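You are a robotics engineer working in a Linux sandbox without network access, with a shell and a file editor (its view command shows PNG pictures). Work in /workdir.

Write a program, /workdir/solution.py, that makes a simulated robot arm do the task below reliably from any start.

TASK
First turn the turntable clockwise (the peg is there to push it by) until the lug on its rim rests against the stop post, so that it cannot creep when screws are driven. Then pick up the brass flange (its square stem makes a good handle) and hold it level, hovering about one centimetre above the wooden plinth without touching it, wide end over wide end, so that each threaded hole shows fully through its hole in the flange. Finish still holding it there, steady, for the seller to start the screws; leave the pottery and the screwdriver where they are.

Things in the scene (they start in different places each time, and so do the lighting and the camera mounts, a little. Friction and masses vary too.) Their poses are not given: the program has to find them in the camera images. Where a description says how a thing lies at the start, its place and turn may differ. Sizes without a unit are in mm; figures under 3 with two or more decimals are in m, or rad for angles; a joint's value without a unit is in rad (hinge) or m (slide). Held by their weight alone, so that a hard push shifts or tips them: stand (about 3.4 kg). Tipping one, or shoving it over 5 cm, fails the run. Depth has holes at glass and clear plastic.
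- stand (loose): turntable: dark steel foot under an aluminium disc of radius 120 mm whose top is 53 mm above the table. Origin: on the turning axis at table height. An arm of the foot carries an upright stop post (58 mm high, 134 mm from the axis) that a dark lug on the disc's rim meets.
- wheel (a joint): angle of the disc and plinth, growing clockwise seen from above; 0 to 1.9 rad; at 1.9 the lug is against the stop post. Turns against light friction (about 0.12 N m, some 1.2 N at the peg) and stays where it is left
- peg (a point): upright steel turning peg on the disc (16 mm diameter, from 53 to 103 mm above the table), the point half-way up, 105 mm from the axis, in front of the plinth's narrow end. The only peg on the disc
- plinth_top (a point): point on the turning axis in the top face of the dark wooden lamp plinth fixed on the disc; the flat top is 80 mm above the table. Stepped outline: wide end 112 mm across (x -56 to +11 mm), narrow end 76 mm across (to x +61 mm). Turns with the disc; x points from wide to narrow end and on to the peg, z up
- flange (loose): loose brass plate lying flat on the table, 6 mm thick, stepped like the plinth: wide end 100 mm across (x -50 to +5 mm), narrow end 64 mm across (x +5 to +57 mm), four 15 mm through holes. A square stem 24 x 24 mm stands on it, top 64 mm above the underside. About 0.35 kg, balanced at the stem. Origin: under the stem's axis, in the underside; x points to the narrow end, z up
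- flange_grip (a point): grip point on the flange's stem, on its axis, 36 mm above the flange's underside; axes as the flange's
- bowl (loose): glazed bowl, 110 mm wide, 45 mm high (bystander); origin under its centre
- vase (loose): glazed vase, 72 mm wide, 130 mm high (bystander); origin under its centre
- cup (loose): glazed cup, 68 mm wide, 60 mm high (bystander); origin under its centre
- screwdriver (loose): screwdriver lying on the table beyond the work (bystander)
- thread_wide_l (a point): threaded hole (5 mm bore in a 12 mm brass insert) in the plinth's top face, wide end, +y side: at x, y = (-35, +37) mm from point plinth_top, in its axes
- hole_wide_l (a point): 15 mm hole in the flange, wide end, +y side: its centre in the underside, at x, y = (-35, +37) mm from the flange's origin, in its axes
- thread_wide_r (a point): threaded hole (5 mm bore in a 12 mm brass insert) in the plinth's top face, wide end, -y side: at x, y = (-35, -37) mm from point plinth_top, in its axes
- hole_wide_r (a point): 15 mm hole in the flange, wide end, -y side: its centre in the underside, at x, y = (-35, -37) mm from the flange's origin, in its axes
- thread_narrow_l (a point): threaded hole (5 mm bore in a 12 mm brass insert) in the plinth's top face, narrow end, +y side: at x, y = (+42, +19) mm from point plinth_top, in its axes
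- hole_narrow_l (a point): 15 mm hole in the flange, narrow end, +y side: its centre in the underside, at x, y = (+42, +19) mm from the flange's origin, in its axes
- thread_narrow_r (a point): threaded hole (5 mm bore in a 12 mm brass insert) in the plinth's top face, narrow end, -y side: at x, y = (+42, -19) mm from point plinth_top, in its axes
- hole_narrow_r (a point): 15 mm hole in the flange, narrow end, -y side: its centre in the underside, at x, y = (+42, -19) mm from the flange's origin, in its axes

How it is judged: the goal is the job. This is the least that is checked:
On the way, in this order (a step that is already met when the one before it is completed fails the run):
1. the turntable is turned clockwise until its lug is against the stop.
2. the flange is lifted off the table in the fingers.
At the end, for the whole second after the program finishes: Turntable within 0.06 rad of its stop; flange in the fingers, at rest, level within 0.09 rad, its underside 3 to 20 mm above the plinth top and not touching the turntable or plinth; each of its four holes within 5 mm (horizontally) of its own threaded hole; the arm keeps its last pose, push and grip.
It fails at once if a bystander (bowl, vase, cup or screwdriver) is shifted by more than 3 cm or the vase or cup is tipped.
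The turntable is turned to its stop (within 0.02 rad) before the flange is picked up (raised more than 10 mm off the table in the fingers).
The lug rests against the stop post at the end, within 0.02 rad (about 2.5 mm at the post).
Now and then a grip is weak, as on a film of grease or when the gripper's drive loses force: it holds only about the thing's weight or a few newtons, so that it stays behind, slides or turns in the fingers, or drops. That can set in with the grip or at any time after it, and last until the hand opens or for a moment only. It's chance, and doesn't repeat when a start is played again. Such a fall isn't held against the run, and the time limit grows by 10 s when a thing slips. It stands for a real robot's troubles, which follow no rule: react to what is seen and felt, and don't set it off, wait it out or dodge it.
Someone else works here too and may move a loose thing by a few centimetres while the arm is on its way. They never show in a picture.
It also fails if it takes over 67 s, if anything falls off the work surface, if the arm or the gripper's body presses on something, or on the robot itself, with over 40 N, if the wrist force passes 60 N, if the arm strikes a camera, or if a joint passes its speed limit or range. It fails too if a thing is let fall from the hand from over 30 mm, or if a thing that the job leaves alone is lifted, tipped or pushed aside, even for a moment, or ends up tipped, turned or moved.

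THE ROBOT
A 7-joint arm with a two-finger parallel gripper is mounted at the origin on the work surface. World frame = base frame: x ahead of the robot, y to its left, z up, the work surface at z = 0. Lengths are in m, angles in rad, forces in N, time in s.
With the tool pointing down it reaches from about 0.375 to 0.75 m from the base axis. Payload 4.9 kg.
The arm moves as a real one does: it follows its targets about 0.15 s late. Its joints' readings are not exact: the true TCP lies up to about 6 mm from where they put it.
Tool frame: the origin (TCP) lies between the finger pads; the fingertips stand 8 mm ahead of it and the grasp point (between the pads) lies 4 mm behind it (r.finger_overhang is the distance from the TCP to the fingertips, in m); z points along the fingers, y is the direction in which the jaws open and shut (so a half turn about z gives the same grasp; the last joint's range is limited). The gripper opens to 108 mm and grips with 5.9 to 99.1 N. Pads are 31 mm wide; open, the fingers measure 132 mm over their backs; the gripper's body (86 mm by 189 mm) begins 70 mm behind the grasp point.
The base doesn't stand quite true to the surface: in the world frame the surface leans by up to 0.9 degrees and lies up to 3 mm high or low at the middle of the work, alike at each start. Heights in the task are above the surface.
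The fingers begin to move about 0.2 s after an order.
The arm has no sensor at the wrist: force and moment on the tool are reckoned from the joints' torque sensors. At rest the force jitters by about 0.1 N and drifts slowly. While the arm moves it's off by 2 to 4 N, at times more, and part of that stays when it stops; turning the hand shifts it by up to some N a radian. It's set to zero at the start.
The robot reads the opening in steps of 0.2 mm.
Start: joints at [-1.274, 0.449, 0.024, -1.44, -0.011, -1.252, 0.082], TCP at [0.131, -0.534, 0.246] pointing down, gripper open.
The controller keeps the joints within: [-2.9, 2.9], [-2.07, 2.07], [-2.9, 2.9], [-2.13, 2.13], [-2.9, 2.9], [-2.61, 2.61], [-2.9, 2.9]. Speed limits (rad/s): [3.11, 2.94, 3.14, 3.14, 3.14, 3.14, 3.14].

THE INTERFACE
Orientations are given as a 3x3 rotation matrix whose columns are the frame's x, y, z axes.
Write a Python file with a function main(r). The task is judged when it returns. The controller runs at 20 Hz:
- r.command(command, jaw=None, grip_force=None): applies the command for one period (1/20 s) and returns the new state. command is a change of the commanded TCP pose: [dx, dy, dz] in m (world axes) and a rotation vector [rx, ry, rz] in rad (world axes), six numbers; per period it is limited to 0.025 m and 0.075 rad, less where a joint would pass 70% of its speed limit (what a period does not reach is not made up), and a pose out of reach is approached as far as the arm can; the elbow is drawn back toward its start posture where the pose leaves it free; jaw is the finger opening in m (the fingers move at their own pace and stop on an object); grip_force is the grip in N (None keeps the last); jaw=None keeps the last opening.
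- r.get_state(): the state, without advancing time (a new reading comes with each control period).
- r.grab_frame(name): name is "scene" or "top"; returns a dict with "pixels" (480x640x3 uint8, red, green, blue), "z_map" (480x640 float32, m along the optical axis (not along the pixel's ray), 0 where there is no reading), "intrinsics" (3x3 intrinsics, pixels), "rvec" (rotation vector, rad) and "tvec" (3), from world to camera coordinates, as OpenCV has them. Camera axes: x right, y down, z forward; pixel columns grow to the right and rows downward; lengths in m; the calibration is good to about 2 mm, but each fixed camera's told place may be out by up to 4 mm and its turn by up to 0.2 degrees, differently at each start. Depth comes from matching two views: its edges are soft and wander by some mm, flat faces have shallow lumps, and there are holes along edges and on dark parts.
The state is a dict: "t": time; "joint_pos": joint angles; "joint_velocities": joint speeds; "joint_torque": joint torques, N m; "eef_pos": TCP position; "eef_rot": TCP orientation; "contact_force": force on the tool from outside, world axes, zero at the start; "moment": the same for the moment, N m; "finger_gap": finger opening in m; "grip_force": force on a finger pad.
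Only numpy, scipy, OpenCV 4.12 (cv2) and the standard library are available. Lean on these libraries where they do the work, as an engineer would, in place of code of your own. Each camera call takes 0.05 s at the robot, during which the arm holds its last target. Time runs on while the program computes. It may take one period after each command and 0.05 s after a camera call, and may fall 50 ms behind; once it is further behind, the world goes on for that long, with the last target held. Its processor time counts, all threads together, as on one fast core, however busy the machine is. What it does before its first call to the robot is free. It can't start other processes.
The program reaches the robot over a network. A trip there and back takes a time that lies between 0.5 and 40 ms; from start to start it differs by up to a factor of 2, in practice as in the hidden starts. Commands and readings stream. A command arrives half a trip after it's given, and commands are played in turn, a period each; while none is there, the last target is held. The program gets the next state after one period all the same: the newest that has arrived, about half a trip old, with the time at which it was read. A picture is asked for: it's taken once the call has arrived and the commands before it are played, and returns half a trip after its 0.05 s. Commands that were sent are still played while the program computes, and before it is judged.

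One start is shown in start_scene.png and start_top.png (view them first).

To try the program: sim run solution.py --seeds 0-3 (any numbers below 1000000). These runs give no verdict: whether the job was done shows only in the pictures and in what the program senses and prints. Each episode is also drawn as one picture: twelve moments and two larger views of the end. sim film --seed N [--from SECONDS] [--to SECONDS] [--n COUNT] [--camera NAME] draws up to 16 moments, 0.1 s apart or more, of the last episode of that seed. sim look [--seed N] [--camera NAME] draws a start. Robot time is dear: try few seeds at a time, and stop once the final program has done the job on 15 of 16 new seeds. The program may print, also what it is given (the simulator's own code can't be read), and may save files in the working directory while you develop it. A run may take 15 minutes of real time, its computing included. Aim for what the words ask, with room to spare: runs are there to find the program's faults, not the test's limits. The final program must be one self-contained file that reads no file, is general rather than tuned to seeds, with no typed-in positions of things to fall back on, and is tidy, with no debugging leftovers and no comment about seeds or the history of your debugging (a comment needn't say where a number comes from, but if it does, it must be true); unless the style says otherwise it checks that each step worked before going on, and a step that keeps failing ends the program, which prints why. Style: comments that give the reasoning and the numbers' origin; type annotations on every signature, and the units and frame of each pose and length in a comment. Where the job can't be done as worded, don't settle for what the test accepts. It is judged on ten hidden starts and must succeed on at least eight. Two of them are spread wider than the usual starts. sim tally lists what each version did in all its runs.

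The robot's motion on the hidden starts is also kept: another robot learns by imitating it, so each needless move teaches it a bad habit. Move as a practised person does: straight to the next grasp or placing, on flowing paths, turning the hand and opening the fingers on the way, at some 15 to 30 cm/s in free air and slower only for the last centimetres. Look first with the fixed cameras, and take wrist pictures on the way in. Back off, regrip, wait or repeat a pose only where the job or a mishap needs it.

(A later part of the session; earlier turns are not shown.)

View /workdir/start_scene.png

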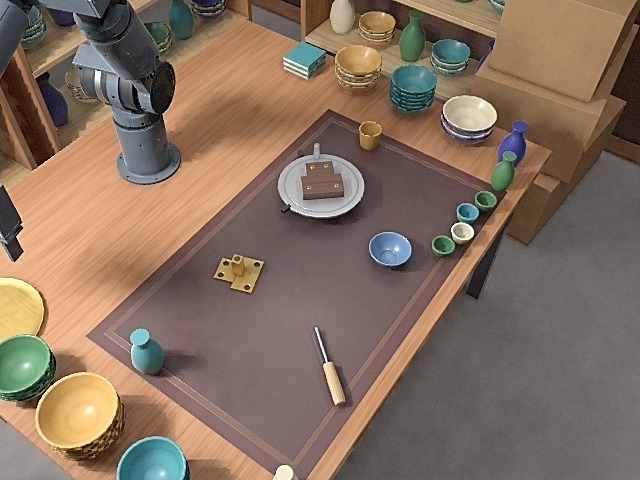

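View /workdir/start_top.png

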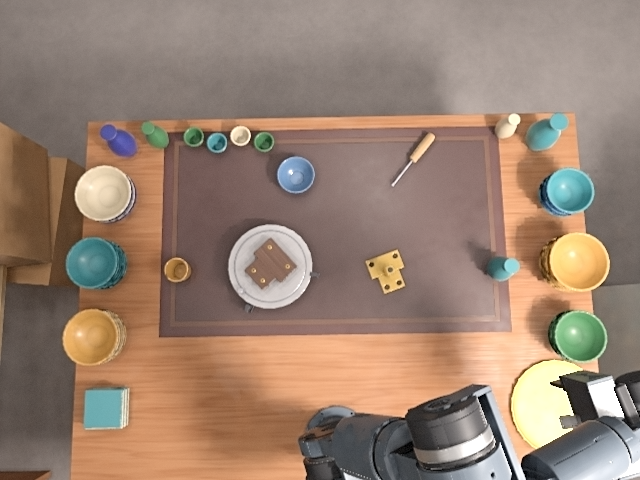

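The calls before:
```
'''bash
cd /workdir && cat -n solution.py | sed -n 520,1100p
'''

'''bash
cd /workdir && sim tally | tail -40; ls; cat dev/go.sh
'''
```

```text
   520	    """One pose per period along a path of poses, at up to speed, entering at first and leaving at last (m/s)."""
   521	    steps = np.diff(path, axis=0)
   522	    # A turn counts as the distance that takes as long.
   523	    lengths = np.linalg.norm([np.linalg.norm(steps[:, :3], axis=1),
   524	                              np.linalg.norm(steps[:, 3:], axis=1) * speed / SPIN], 4, axis=0)
   525	    marks = np.r_[0, np.cumsum(lengths + 1e-9)]
   526	    s, ds = np.linspace(0, marks[-1], max(int(marks[-1] / 0.004), 4) + 1, retstep=True)
   527	    even = np.stack([np.interp(s, marks, column) for column in path.T], 1)
   528	    bend = np.linalg.norm(np.diff(even[:, :3], 2, axis=0), axis=1) / ds ** 2
   529	    limit = np.minimum(speed ** 2, np.r_[first ** 2, 2 * acceleration / (bend + 1e-9), last ** 2])  # of speed^2
   530	    v = np.sqrt((limit + 2 * acceleration * np.abs(s[:, None] - s)).min(1))
   531	    times = np.r_[0, np.cumsum(2 * ds / (v[1:] + v[:-1]))]
   532	    ticks = np.linspace(0, times[-1], max(round(times[-1] / PERIOD), 1) + 1)[1:]
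   533	    stage = np.minimum(np.searchsorted(times, ticks) - 1, len(s) - 2)
   534	    dt = ticks - times[stage]
   535	    done = s[stage] + dt * (v[stage] + dt / 2 * (np.diff(v) / np.diff(times))[stage])
   536	    return np.stack([np.interp(done, marks, column) for column in path.T], 1)
   537	
   538	
   539	def arch(start: Array, end: Array, obstacles: Array, hang: float) -> Array:
   540	    """Hand poses along the flattest arch between two poses that clears obstacles (points, m, table frame).
   541	
   542	    hang is how far (m) the fingers or the flange reach below the TCP.
   543	    """
   544	    bulge = max(INNER_REACH - np.linalg.norm(start[:2] + end[:2]) / 2, 0.0)
   545	
   546	    def poses(profile: Array) -> Array:
   547	        """Poses for rows (share of the way, height in m), swung outward where the way passes near the base."""
   548	        share = profile[:, :1]
   549	        path = start + share * (end - start)
   550	        path[:, :2] *= 1 + 4 * share * (1 - share) * bulge / np.linalg.norm(path[:, :2], axis=1, keepdims=True)
   551	        path[:, 2] = profile[:, 1]
   552	        return path
   553	
   554	    def lowest(path: Array) -> Array:
   555	        """The least safe height (m) of the TCP at each pose."""
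   556	        near = np.linalg.norm(path[:, None, :2] - obstacles[:, :2], axis=2) < SWEEP
   557	        return (near * obstacles[:, 2]).max(1) + hang + CLEARANCE
   558	
   559	    shares = np.linspace(0, 1, 40)
   560	    floor = lowest(poses(np.c_[shares, shares]))
   561	    z0, z1 = max(start[2], floor[0]), max(end[2], floor[-1])
   562	    top = max(floor.max(), z1) + min(0.025, 0.15 * apart(start, end))
   563	    for cut in (0.5, 0.3, 0.15, 0.05):
   564	        left, right = np.array([0, max(z0, top)]), np.array([1, top])
   565	        rise, fall = left + cut * (right - left), right + cut * (left - right)
   566	        profile = np.vstack([rounded(np.array([0, z0]), left, rise), np.linspace(rise, fall, 12)[1:-1],
   567	                             rounded(fall, right, np.array([1, z1]))])
   568	        path = poses(profile)
   569	        if (path[:, 2] > lowest(path) - 0.003).all():
   570	            break
   571	    return np.vstack([start, path, end])
   572	
   573	
   574	# ---------------------------------------------------------------- the arm
   575	class Mishap(Exception):
   576	    """A step did not work, and the job has to be taken up again from how things are now."""
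   577	
   578	
   579	class Arm:
   580	    """Streams hand poses to the robot and takes pictures."""
   581	
   582	    def __init__(self, robot: Any, plane: Array, cameras: dict[str, Camera]) -> None:
   583	        self.robot, self.cameras = robot, cameras
   584	        self.plane = plane  # world z of the table = plane . (x, y, 1), m
   585	        self.state = robot.get_state()
   586	        self.target = np.zeros(6)  # the commanded hand pose
   587	        self.target = self.pose()
   588	        self.sent: deque[Array] = deque(maxlen=8)  # the last commanded poses
   589	        self.speed = 0.0  # m/s at which the last path ended
   590	        self.jaw: float | None = None  # m
   591	
   592	    def world(self, pose: Array) -> Array:
   593	        """A pose's position (m) in the world frame."""
   594	        return pose[:3] + [0, 0, self.plane @ [pose[0], pose[1], 1]]
   595	
   596	    def pose(self) -> Array:
   597	        """The hand's pose as the joints read it."""
   598	        x, y, z = self.state["eef_pos"]
   599	        position = np.array([x, y, z - self.plane @ [x, y, 1]])
   600	        return pose_of(position, self.state["eef_rot"] * [1, -1, -1], self.target[3])
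   601	
   602	    def step(self, pose: Array) -> None:
   603	        """Command a hand pose for one period."""
   604	        # Commands are changes, and what a joint limit cuts off is not made up. When the hand is slow it
   605	        # should be where it was sent four periods ago; if it is not, take that into the commanded pose.
   606	        if len(self.sent) == self.sent.maxlen and np.abs(self.sent[-1] - self.sent[0]).max() < 0.005:
   607	            lost = self.pose() - self.sent[-4]
   608	            if np.linalg.norm(lost[:3]) > 0.004 or np.linalg.norm(lost[3:]) > 0.02:
   609	                self.target = self.target + lost
   610	                self.sent.clear()
   611	        turn = cv2.Rodrigues(axes(pose) @ axes(self.target).T)[0].ravel()
   612	        change = np.r_[self.world(pose) - self.world(self.target), turn]
   613	        share = min(1.0, 0.0245 / max(np.linalg.norm(change[:3]), 1e-9), 0.074 / max(np.linalg.norm(turn), 1e-9))
   614	        self.state = self.robot.command(share * change, self.jaw, GRIP_FORCE)
   615	        self.target = self.target + share * (pose - self.target)
   616	        self.sent.append(self.target)
   617	
   618	    def follow(self, poses: Iterable[Array], *checks: Callable[[], None]) -> None:
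   619	        """Command one hand pose per period, running the checks after each."""
   620	        self.speed = 0.0
   621	        for pose in poses:
   622	            self.step(pose)
   623	            for check in checks:
   624	                check()
   625	
   626	    def glide(self, path: Array, speed: float, last: float, *checks: Callable[[], None]) -> None:
   627	        """Move along a path of hand poses at up to speed, ending at the speed last (m/s)."""
   628	        self.follow(timed(path, speed, self.speed, last), *checks)
   629	        self.speed = last
   630	
   631	    def wait(self, periods: int, *checks: Callable[[], None]) -> None:
   632	        """Keep the commanded pose."""
   633	        self.follow([self.target] * periods, *checks)
   634	
   635	    def bump_check(self) -> Callable[[], None]:
   636	        """A check for a descent: it lifts the hand off whatever it lands on."""
   637	        free = self.state["contact_force"][2]
   638	
   639	        def check() -> None:
   640	            """Raise a Mishap at 14 N, well over what the motion itself makes of the reading."""
   641	            if self.state["contact_force"][2] - free > 14:
   642	                self.follow([raised(self.pose(), 0.008)] * 4)
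   643	                raise Mishap("the hand met something on its way down")
   644	
   645	        return check
   646	
   647	    def look(self, name: str = "scene") -> tuple[View, Array]:
   648	        """A picture, and the hand's pose when it was taken, 0.05 s before the next reading."""
   649	        before, then = self.pose(), self.state["t"]
   650	        frame = self.robot.grab_frame(name)
   651	        self.state = self.robot.get_state()
   652	        share = np.clip(1 - PERIOD / max(self.state["t"] - then, 1e-3), 0, 1)
   653	        return View(self.cameras[name], frame), before + share * (self.pose() - before)
   654	
   655	
   656	# ---------------------------------------------------------------- the job
   657	TRIES = 6
   658	GRIP_FORCE = 25.0  # N: ample for 3.4 N of weight, and light enough to give somewhat in a collision
   659	GRIP_HEIGHT = 0.036  # m, TCP over the flange's underside
   660	PEG_JAW, STEM_JAW = 0.056, 0.090  # m, leaving 20 mm beside the peg and 33 mm beside the stem
   661	PUSH_HEIGHT = 0.085  # m, TCP over the table: the fingertips pass over the post and the gripper's body over the vase
   662	PEG_PLAY = PEG_JAW / 2 - PEG_RADIUS  # m by which the TCP leads the peg that a pad pushes
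   663	POST_DOUBT = 0.06  # rad by which the post's place in a depth picture may be out: twice the worst in trials
   664	CREEP = 0.015  # m/s into the stop; the whole stand slides at some 4 N, so any overrun moves it
   665	DEPTH_SHARE = 0.3  # of the held flange's height: in trials depth was good to 1 mm, the arm's reckoning to 0.6 mm
   666	# m, hand frame: half sizes in x and y, and lowest z, of the gripper's body and of the fingers opened for the stem.
   667	HAND_BOXES = np.array([[0.043, 0.095, 0.074], [0.016, STEM_JAW / 2 + 0.012, -0.008]])
   668	
   669	
   670	def wrist_strain(pose: Array) -> float:
   671	    """A cost for hand poses that bring the last joint (+-2.9 rad, give or take the elbow's swing) near its limit."""
   672	    return 10 * max(abs(pose[3] - bearing(pose)) - 2.2, 0.0)
   673	
   674	
   675	class Job:
   676	    """What is known of the scene, and the steps of the job."""
   677	
   678	    def __init__(self, robot: Any) -> None:
   679	        """Survey the table with both cameras while the arm is still out of the way."""
   680	        frames = {name: robot.grab_frame(name) for name in ("top", "scene")}
   681	        cameras = {name: Camera(frame) for name, frame in frames.items()}
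   682	        top, scene = (View(cameras[name], frames[name]) for name in ("top", "scene"))
   683	        from_top = find_stand(top, WORK_CENTRE, WORK_HALF)
   684	        from_side = from_top and (best([fit_stand(scene, from_top.pose)]) or find_stand(scene, from_top.pose, 0.02))
   685	        if not from_side:
   686	            raise Mishap("the turntable does not show in both cameras")
   687	        # The mean of the two cameras is the best guess, and both are shifted to agree with it.
   688	        self.stand = level_pose((from_top.pose + from_side.pose) / 2, 0.0, from_side.pose[3])
   689	        self.spread = from_side.spread  # m, of the stand's pose
   690	        for view, fit in ((top, from_top), (scene, from_side)):
   691	            view.camera.eye[:2] += self.stand[:2] - fit.pose[:2]
   692	        stop = find_stop(top, self.stand) or find_stop(scene, self.stand)
   693	        anywhere = level_pose(WORK_CENTRE, 0.0, 0.0)
   694	        flange = see_lying_flange(top, anywhere)
   695	        flange = see_lying_flange(scene, anywhere) if flange is None else flange
   696	        if stop is None or flange is None:
   697	            raise Mishap("the stop post does not show" if stop is None else "the flange does not show")
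   698	        self.stop_yaw = stop  # rad, the plinth's yaw at the stop
   699	        self.stopped = False  # whether the wheel has been pushed to the stop
   700	        self.knocked = False  # whether a mishap may have moved the turntable since
   701	        self.flange = flange  # its pose where it lies
   702	        self.spot = flange  # its pose where it last lay on the table
   703	        self.hold: Array | None = None  # its pose in the hand's frame while it is gripped
   704	        points = top.cloud((top.height > 0.02) & (top.cover < 0.2))[::3]  # higher things are the arm
   705	        others = (np.linalg.norm(points[:, :2] - self.stand[:2], axis=1) > POST_ORBIT + 0.03) & (
   706	            np.linalg.norm(points[:, :2] - flange[:2], axis=1) > 0.04)
   707	        self.bystanders = points[others & in_work_area(points)]  # m, table frame
   708	        self.arm = Arm(robot, (cameras["top"].plane + cameras["scene"].plane) / 2, cameras)
   709	        self.fingertips = robot.finger_overhang  # m below the TCP
   710	
   711	    # ------------------------------------------------------------ keeping track
   712	    def obstacles(self, stem: bool = False) -> Array:
   713	        """Points (m, table frame) on top of everything that the hand must pass over, the flange's stem on request."""
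   714	        stand = np.vstack([at_height((POST_ORBIT + 0.008) * heading(YAWS), POST_TOP), PLINTH_EDGES[::4, :3],
   715	                           [PEG_ORBIT, 0, PEG_TOP]])
   716	        return np.vstack([self.bystanders, place(self.stand, stand), *[raised(self.flange, STEM_TOP)[:3]] * stem])
   717	
   718	    def reach(self, pose: Array, last: float) -> None:
   719	        """Take the empty hand over everything to a pose, arriving at the speed last (m/s)."""
   720	        self.arm.glide(arch(self.arm.target, pose, self.obstacles(stem=True), self.fingertips), FAST, last)
   721	
   722	    def watch_stand(self, view: View, flange: Array) -> None:
   723	        """Take the turntable's pose from a picture with the flange at a pose, if it has moved or shows better."""
   724	        fit = see_stand(view.without(flange), self.stand)
   725	        if fit is None:
   726	            return
   727	        shift, turn = apart(fit.pose, self.stand), fit.pose[3] - self.stand[3]
   728	        # The largest errors of yaw in trial pictures grew with the spread's square: 0.015 rad at 0.5 mm.
   729	        # More than that is asked for while nothing is known to have knocked the turntable.
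   730	        doubt = 0.015 * (fit.spread ** 2 + self.spread ** 2) / 0.0005 ** 2 * (1.0 if self.knocked else 2.5)
   731	        if shift > max(0.008, doubt * DISC_RADIUS):  # the whole stand was moved, post and all
   732	            self.stop_yaw = find_stop(view, fit.pose) or self.stop_yaw + turn
   733	            self.stopped &= fit.pose[3] - self.stop_yaw < POST_DOUBT
   734	        elif shift > doubt * DISC_RADIUS or abs(turn) > doubt:
   735	            self.stopped &= turn < doubt
   736	        elif fit.spread < self.spread and not self.over_stand(flange):
   737	            self.stop_yaw += turn
   738	        else:
   739	            return
   740	        self.stand, self.spread = fit.pose, fit.spread
   741	
   742	    def check_stopped(self) -> None:
   743	        """Raise a Mishap unless the lug is against the post."""
   744	        if not self.stopped:
   745	            raise Mishap("the turntable is not at its stop")
   746	
   747	    def watch_flange(self, view: View) -> bool:
   748	        """Bring the lying flange's pose up to date, if it shows."""
   749	        pose = see_lying_flange(view, self.flange)
   750	        if pose is not None:
   751	            self.flange = pose
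   752	        return pose is not None
   753	
   754	    def over_stand(self, pose: Array) -> bool:
   755	        """Whether a pose's origin is over the turntable's disc."""
   756	        return apart(pose, self.stand) < DISC_RADIUS
< truncated lines 238-314 >
... post.
   834	        """
   835	        arm, bump = self.arm, self.arm.bump_check()
   836	        recent: deque[float] = deque([np.inf], maxlen=5)
   837	        for pose in poses:
   838	            arm.follow([pose], bump)
   839	            force = arm.state["grip_force"]
   840	            if arm.pose()[3] - flip < self.stop_yaw + 0.2 and force > max(np.median(recent) + 0.35, 1.0):
   841	                return True
   842	            recent.append(force)
   843	        return False
   844	
   845	    # ------------------------------------------------------------ picking
   846	    def choose_grasp(self) -> tuple[Array, float]:
   847	        """The flange's pose in the hand's frame for the best of the four grasps, and the yaw (rad) to turn it to."""
   848	        arm, obstacles = self.arm, self.obstacles()
   849	        side = bearing(arm.cameras["scene"].eye - self.stand[:3])
   850	
   851	        def cost(choice: tuple[Array, float]) -> float:
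   852	            """Turning (rad), plus penalties: a change of grasp, the wrist's limit, lack of room, a poor last view."""
   853	            hold, yaw = choice
   854	            grasp, end = compose(self.flange, inverse(hold)), level_pose(self.stand, 0.0, yaw - hold[3])
   855	            around = place(inverse(grasp), obstacles)
   856	            intrusion = np.c_[-np.abs(around[:, :2]), around[:, 2]][:, None] + HAND_BOXES * [1, 1, -1]
   857	            squeeze = max(intrusion.min(2).max() + CLEARANCE, 0.0)  # m by which the clearance falls short
   858	            turn = abs(grasp[3] - arm.target[3])
   859	            return (turn + (turn > 0.2) + abs(end[3] - grasp[3]) + wrist_strain(grasp) + wrist_strain(end)
   860	                    + 500 * squeeze + 2 * abs(np.sin(end[3] - side)))  # end on, the gripper's body hides the most
   861	
   862	        nearest = self.flange[3] + wrap(self.stand[3] - self.flange[3])
   863	        quarters = round((self.flange[3] - arm.target[3]) / (np.pi / 2)) + np.arange(-3, 4)
   864	        return min(((level_pose(np.zeros(2), -GRIP_HEIGHT, quarter * np.pi / 2), nearest + turns * 2 * np.pi)
   865	                    for quarter in quarters for turns in (-1, 0, 1)), key=cost)
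   866	
   867	    def pick(self) -> float:
   868	        """Grip the stem; returns the yaw (rad, whole turns included) that the flange is to be turned to."""
   869	        arm = self.arm
   870	        hold, yaw = self.choose_grasp()
   871	        grasp = compose(self.flange, inverse(hold))
   872	        over_stem = STEM_TOP - GRIP_HEIGHT + self.fingertips + CLEARANCE  # m above the grasp
   873	        offset = compose(inverse(grasp), arm.target)
   874	        if np.hypot(offset[0], offset[1]) < 0.012 and np.abs(offset[3:]).max() < 0.2:  # already there, after a slip
   875	            corner = raised(grasp, np.clip(offset[2] / 2, 0, over_stem))
   876	        else:
   877	            arm.jaw = STEM_JAW
   878	            self.reach(raised(grasp, over_stem + 0.02), SLOW)
   879	            view = arm.look()[0]  # someone may have moved things meanwhile
   880	            self.watch_flange(view)
   881	            self.watch_stand(view, self.flange)
   882	            self.check_stopped()
   883	            planned, grasp = grasp, compose(self.flange, inverse(hold))
   884	            if apart(grasp, planned) > 0.08 or (np.abs(grasp - planned)[3:] > [0.5, 0.2, 0.2]).any():
   885	                raise Mishap("the flange was moved")
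   886	            corner = raised(grasp, over_stem)
   887	        descent = timed(np.vstack([rounded(arm.target, corner, 0.8 * corner + 0.2 * grasp), grasp]), SLOW, arm.speed, 0)
   888	
   889	        # The fingers start 0.2 s late and take 0.5 s to close, which leaves time for a last look.
   890	        bump = arm.bump_check()
   891	        arm.follow(descent[:-3], bump)
   892	        arm.jaw = 0.0
   893	        arm.follow(descent[-3:], bump)
   894	        aimed = self.flange
   895	        self.watch_flange(arm.look()[0])
   896	        if apart(aimed, self.flange) > 0.006 or np.abs(aimed - self.flange)[3:].max() > 0.15:
   897	            raise Mishap("the flange was moved")
   898	        for _ in range(24):
   899	            arm.wait(1)
   900	            if arm.state["finger_gap"] < STEM_WIDTH + 0.001:
   901	                break
   902	        arm.wait(1)
   903	        self.check_grip()
   904	        self.hold = np.r_[0, 0, compose(inverse(arm.pose()), self.flange)[2], hold[3:]]
   905	        if abs(self.flange[2]) < 0.001:
   906	            self.spot = self.flange
   907	        return yaw
   908	
   909	    # ------------------------------------------------------------ holding it over the plinth
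   910	    def hand_for(self, flange: Array) -> Array:
   911	        """The hand pose that puts the held flange at a pose."""
   912	        return compose(flange, inverse(self.hold))
   913	
   914	    def hover_pose(self, near_yaw: float) -> Array:
   915	        """The flange's goal pose, with its yaw within pi of near_yaw (rad)."""
   916	        return level_pose(self.stand, PLINTH_TOP + HOVER, near_yaw + wrap(self.stand[3] - near_yaw))
   917	
   918	    def hang(self) -> float:
   919	        """How far (m) the held flange's lowest edge is below the TCP, with the hand as it is now."""
   920	        flange = compose(self.arm.target, self.hold)
   921	        return self.arm.target[2] - flange[2] + FLANGE_RADIUS * np.sin(tilt(flange))
   922	
   923	    def carry(self, yaw: float) -> None:
   924	        """Lift the flange, turn it to about a yaw (rad) on the way and lower it to its hover."""
   925	        arm = self.arm
   926	        way = self.hover_pose(yaw) - self.flange
   927	        if np.linalg.norm(way[:3]) < 0.03 and np.abs(way[3:]).max() < 0.2:  # it was set down on the plinth
   928	            path = rounded(arm.target, arm.target + [0, 0, way[2], 0, 0, 0], arm.target + way)
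   929	            arm.glide(path, SLOW, 0, self.check_grip)
   930	            return
   931	        # A flange that fell beside the turntable may reach in under the disc, and is drawn out as it rises.
   932	        under = max(DISC_RADIUS + FLANGE_RADIUS - apart(self.flange, self.stand), 0.0) * (self.flange[2] < DISC_TOP / 2)
   933	        lifted = arm.target + [*under * heading(bearing(self.flange - self.stand)), 0.035, 0, 0, 0]
   934	        arm.glide(np.array([arm.target, lifted]), SLOW, SLOW, self.check_grip)
   935	        self.see_held(*arm.look())  # a weak grip is best found out while the flange is low
   936	        # From 40 mm up, a flange that has slid to the fingertips still clears the plinth.
   937	        above = self.hand_for(raised(self.hover_pose(yaw), 0.03))
   938	        arm.glide(arch(arm.target, above, self.obstacles(), self.hang()), FAST, 0.06, self.check_grip)
   939	        view, hand = arm.look()
   940	        seen, expected = self.see_held(view, hand), compose(hand, self.hold)
   941	        seen = expected if seen is None else seen
   942	        self.watch_stand(view, seen)
   943	        self.check_stopped()
   944	        # The stand's pose is the camera's, so the hand is led by where that camera sees the flange.
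   945	        goal = self.hand_for(self.hover_pose(yaw) - (seen - expected) * [1, 1, 0, 1, 0, 0])
   946	        path = rounded(arm.target, np.r_[goal[:2], (goal[2] + arm.target[2]) / 2, goal[3:]], goal)
   947	        arm.glide(path, SLOW, 0, self.check_grip, arm.bump_check())
   948	
   949	    def align(self) -> None:
   950	        """Measure the flange against the plinth at rest, and correct until hole lies over hole."""
   951	        arm, holes = self.arm, at_height(HOLES, 0.0)
   952	        for allowed in (0.0013, 0.0015, 0.0018, 0.0021, 0.0025):  # m of the 5 mm, eased so that noise is not chased
   953	            arm.wait(4, self.check_grip)  # the arm follows some 0.18 s late
   954	            poses, tilts = [], []
   955	            for _ in range(2):
   956	                arm.wait(1, self.check_grip)
   957	                view, hand = arm.look()
   958	                seen = self.see_held(view, hand)
   959	                if seen is not None:
   960	                    poses.append(seen)
   961	                    tilts.append(tilt(fit_flange(view, seen, may_tilt=True).pose))
   962	            if not poses:
   963	                continue
   964	            flange = np.mean(poses, 0)
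   965	            self.watch_stand(view, flange)
   966	            self.check_stopped()
   967	            if abs(flange[2] - compose(hand, self.hold)[2]) > 0.0038 * DEPTH_SHARE:  # over three standard errors
   968	                raise Mishap("the flange has slid in the fingers")
   969	            goal = self.hover_pose(flange[3])
   970	            miss = np.linalg.norm((place(flange, holes) - place(goal, holes))[:, :2], axis=1).max()
   971	            if miss < allowed and abs(flange[2] - goal[2]) < 0.0025:
   972	                # Only with the plinth squarely behind it do the flange's edges tell its tilt, to about 0.035 rad.
   973	                if min(tilts) > 0.065:
   974	                    raise Mishap("the flange has turned in the fingers")
   975	                arm.wait(1, self.check_grip)
   976	                print(f"holding the flange {1000 * (flange[2] - PLINTH_TOP):.1f} mm over the plinth, "
   977	                      f"worst hole seen {1000 * miss:.1f} mm off")
   978	                return
   979	            corrected = compose(goal, compose(inverse(flange), arm.target))
   980	            arm.glide(np.array([arm.target, corrected]), SLOW / 2, 0, self.check_grip, arm.bump_check())
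   981	        raise Mishap("the flange cannot be seen to settle over the holes")
   982	
   983	    # ------------------------------------------------------------ mishaps
   984	    def set_down(self) -> None:
   985	        """Put a badly held flange down in the nearest safe place: only opening the hand is sure to cure a weak grip."""
   986	        arm = self.arm
   987	        view, hand = arm.look()
   988	        seen = see_flange(view, compose(hand, self.hold))
   989	        if seen is not None and apart(seen, hand) < 0.04 and abs(seen[3] - hand[3] - self.hold[3]) < 0.3:
   990	            if support(seen) == PLINTH_TOP * self.over_stand(seen):  # it is down already
   991	                self.hold = compose(inverse(arm.target), seen)
   992	                return
   993	            self.hold = compose(inverse(hand), seen)
   994	        flange, obstacles = compose(arm.target, self.hold), self.obstacles()
   995	        spots = [level_pose(self.spot, 0.0, flange[3] + wrap(self.spot[3] - flange[3])),
   996	                 level_pose(self.stand, PLINTH_TOP, flange[3])]
   997	        if np.linalg.norm(obstacles[:, :2] - flange[:2], axis=1).min() > SWEEP:
   998	            spots.append(level_pose(flange, 0.0, flange[3]))
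   999	        spot = min(spots, key=lambda pose: apart(pose, flange))
  1000	        z = spot[2] + self.hang() + 0.002  # m; letting go just short of the surface cannot overload the wrist
  1001	
  1002	        def check() -> None:
  1003	            """Raise a Mishap once the flange has fallen."""
  1004	            if not self.stem_in_jaws():
  1005	                raise Mishap("the flange fell")
  1006	
  1007	        if apart(spot, flange) > 0.02:
  1008	            above = level_pose(arm.target + spot - flange, z + 0.02, arm.target[3] + spot[3] - flange[3])
  1009	            arm.glide(arch(arm.target, above, obstacles, self.hang()), FAST, SLOW, check)
  1010	        arm.glide(np.array([arm.target, np.r_[arm.target[:2], z, arm.target[3:]]]), SLOW, 0, check, arm.bump_check())
  1011	
  1012	    def let_go(self) -> None:
  1013	        """Set the flange down if it is still held, and open the fingers."""
  1014	        arm = self.arm
  1015	        if self.hold is not None:
  1016	            try:
  1017	                if self.stem_in_jaws():
  1018	                    self.set_down()
  1019	            except Mishap as mishap:
  1020	                print(f"while setting it down: {mishap}")
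  1021	            flange = compose(arm.target, self.hold)
  1022	            self.flange = level_pose(flange, PLINTH_TOP * self.over_stand(flange), flange[3])  # where to look first
  1023	            self.knocked |= apart(flange, self.stand) < POST_ORBIT + 2 * FLANGE_RADIUS
  1024	            if not self.stem_in_jaws() or self.hold[2] + STEM_TOP + self.fingertips < 0.01:
  1025	                # Fingers that shut just over the stem would drag it along as they open.
  1026	                arm.jaw = STEM_JAW
  1027	                arm.follow([np.r_[arm.target[:2], arm.pose()[2] + 0.012, arm.target[3:]]])
  1028	            self.hold = None
  1029	        if arm.jaw == 0.0 or arm.state["finger_gap"] < PEG_JAW - 0.005:
  1030	            arm.jaw = STEM_JAW
  1031	            arm.wait(12)  # the time the fingers take to open
  1032	
  1033	    def recover(self) -> None:
  1034	        """Empty the hand and find out how things lie."""
  1035	        arm = self.arm
  1036	        self.let_go()
  1037	        for attempt in range(2):
  1038	            for name in ("scene", "top"):
  1039	                view = arm.look(name)[0]
  1040	                seen = self.watch_flange(view)
  1041	                if not seen or support(self.flange) is None:  # it may still be tumbling
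  1042	                    arm.wait(6)
  1043	                    view = arm.look(name)[0]
  1044	                    seen = self.watch_flange(view)
  1045	                if seen:
  1046	                    self.watch_stand(view, self.flange)
  1047	                    return
  1048	            if attempt == 0:  # the arm may be hiding it
  1049	                swing = -np.sign(arm.target[1] or 1.0) * 0.5  # rad about the base, toward the middle of the table
  1050	                self.reach(level_pose(turned(arm.target[:2], swing), 0.22, arm.target[3] + swing), 0)
  1051	        raise Mishap("the flange does not show face up anywhere")
  1052	
  1053	    def run(self) -> None:
  1054	        """Do the job, taking it up again after each mishap; raises a Mishap if that does not help."""
  1055	        for tries_left in reversed(range(TRIES)):
  1056	            try:
  1057	                if not self.stopped:
  1058	                    self.turn_to_stop()
  1059	                self.carry(self.pick())
  1060	                self.align()
  1061	                return
  1062	            except Mishap as mishap:
  1063	                print(f"{self.arm.state['t']:.1f} s: {mishap}")
  1064	                if not tries_left:
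  1065	                    self.let_go()
  1066	                    raise
  1067	                self.recover()
  1068	
  1069	
  1070	def main(r: Any) -> None:
  1071	    """Run the job on the robot r."""
  1072	    try:
  1073	        Job(r).run()
  1074	    except Mishap as mishap:
  1075	        print(f"giving up: {mishap}")
```

```text
version 1, dev/cap.py: 2 runs, on seeds 0-1; peak wrist force 0 N, highest fall 0 mm, largest shift of a thing to be left alone 0 mm
version 2, dev/cap.py: 10 runs, on seeds 2-11; peak wrist force 0 N, highest fall 0 mm, largest shift of a thing to be left alone 0 mm
version 3, dev/run_ex.py: 2 runs, on seeds 0-1; peak wrist force 20 N, highest fall 0 mm, largest shift of a thing to be left alone 0 mm
version 4, dev/run.py: 4 runs, on seeds 2-5; peak wrist force 10 N, highest fall 8 mm, largest shift of a thing to be left alone 0 mm
version 5, dev/run.py: 3 runs, on seeds 2-4; peak wrist force 16 N, highest fall 0 mm, largest shift of a thing to be left alone 0 mm
version 6, dev/run.py: 5 runs, on seeds 2-6; peak wrist force 50 N, highest fall 111 mm, largest shift of a thing to be left alone 0 mm
version 7, dev/run.py: 5 runs, on seeds 2-6; peak wrist force 7 N, highest fall 62 mm, largest shift of a thing to be left alone 0 mm
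version 8, dev/run.py: 6 runs, on seeds 7-12; peak wrist force 18 N, highest fall 0 mm, largest shift of a thing to be left alone 0 mm
version 9, dev/run.py: 4 runs, on seeds 2-5; peak wrist force 5 N, highest fall 12 mm, largest shift of a thing to be left alone 0 mm
The program as it stands hasn't run.
data
dev
pics
solution.py
start_scene.png
start_top.png
#!/bin/bash
# usage: go.sh seeds truth(0/1) [extra file]
cd /workdir; (cat solution.py; sed "s/%TRUTH%/$2/" dev/harness.py; [ -n "$3" ] && cat $3) > dev/run.py
sim run dev/run.py --seeds $1 > /tmp/o; cat /tmp/o | grep -v KEY
python3 - <<'P'
import re,os
for blk in re.split(r'(?m)^(?=seed \d+:)',open('/tmp/o').read()):
    m=re.match(r'seed (\d+):.*?KEY (\d+)',blk,re.S)
    if m: os.rename(f'data/k{m[2]}.pkl',f'data/r{m[1]}.pkl')
P
```

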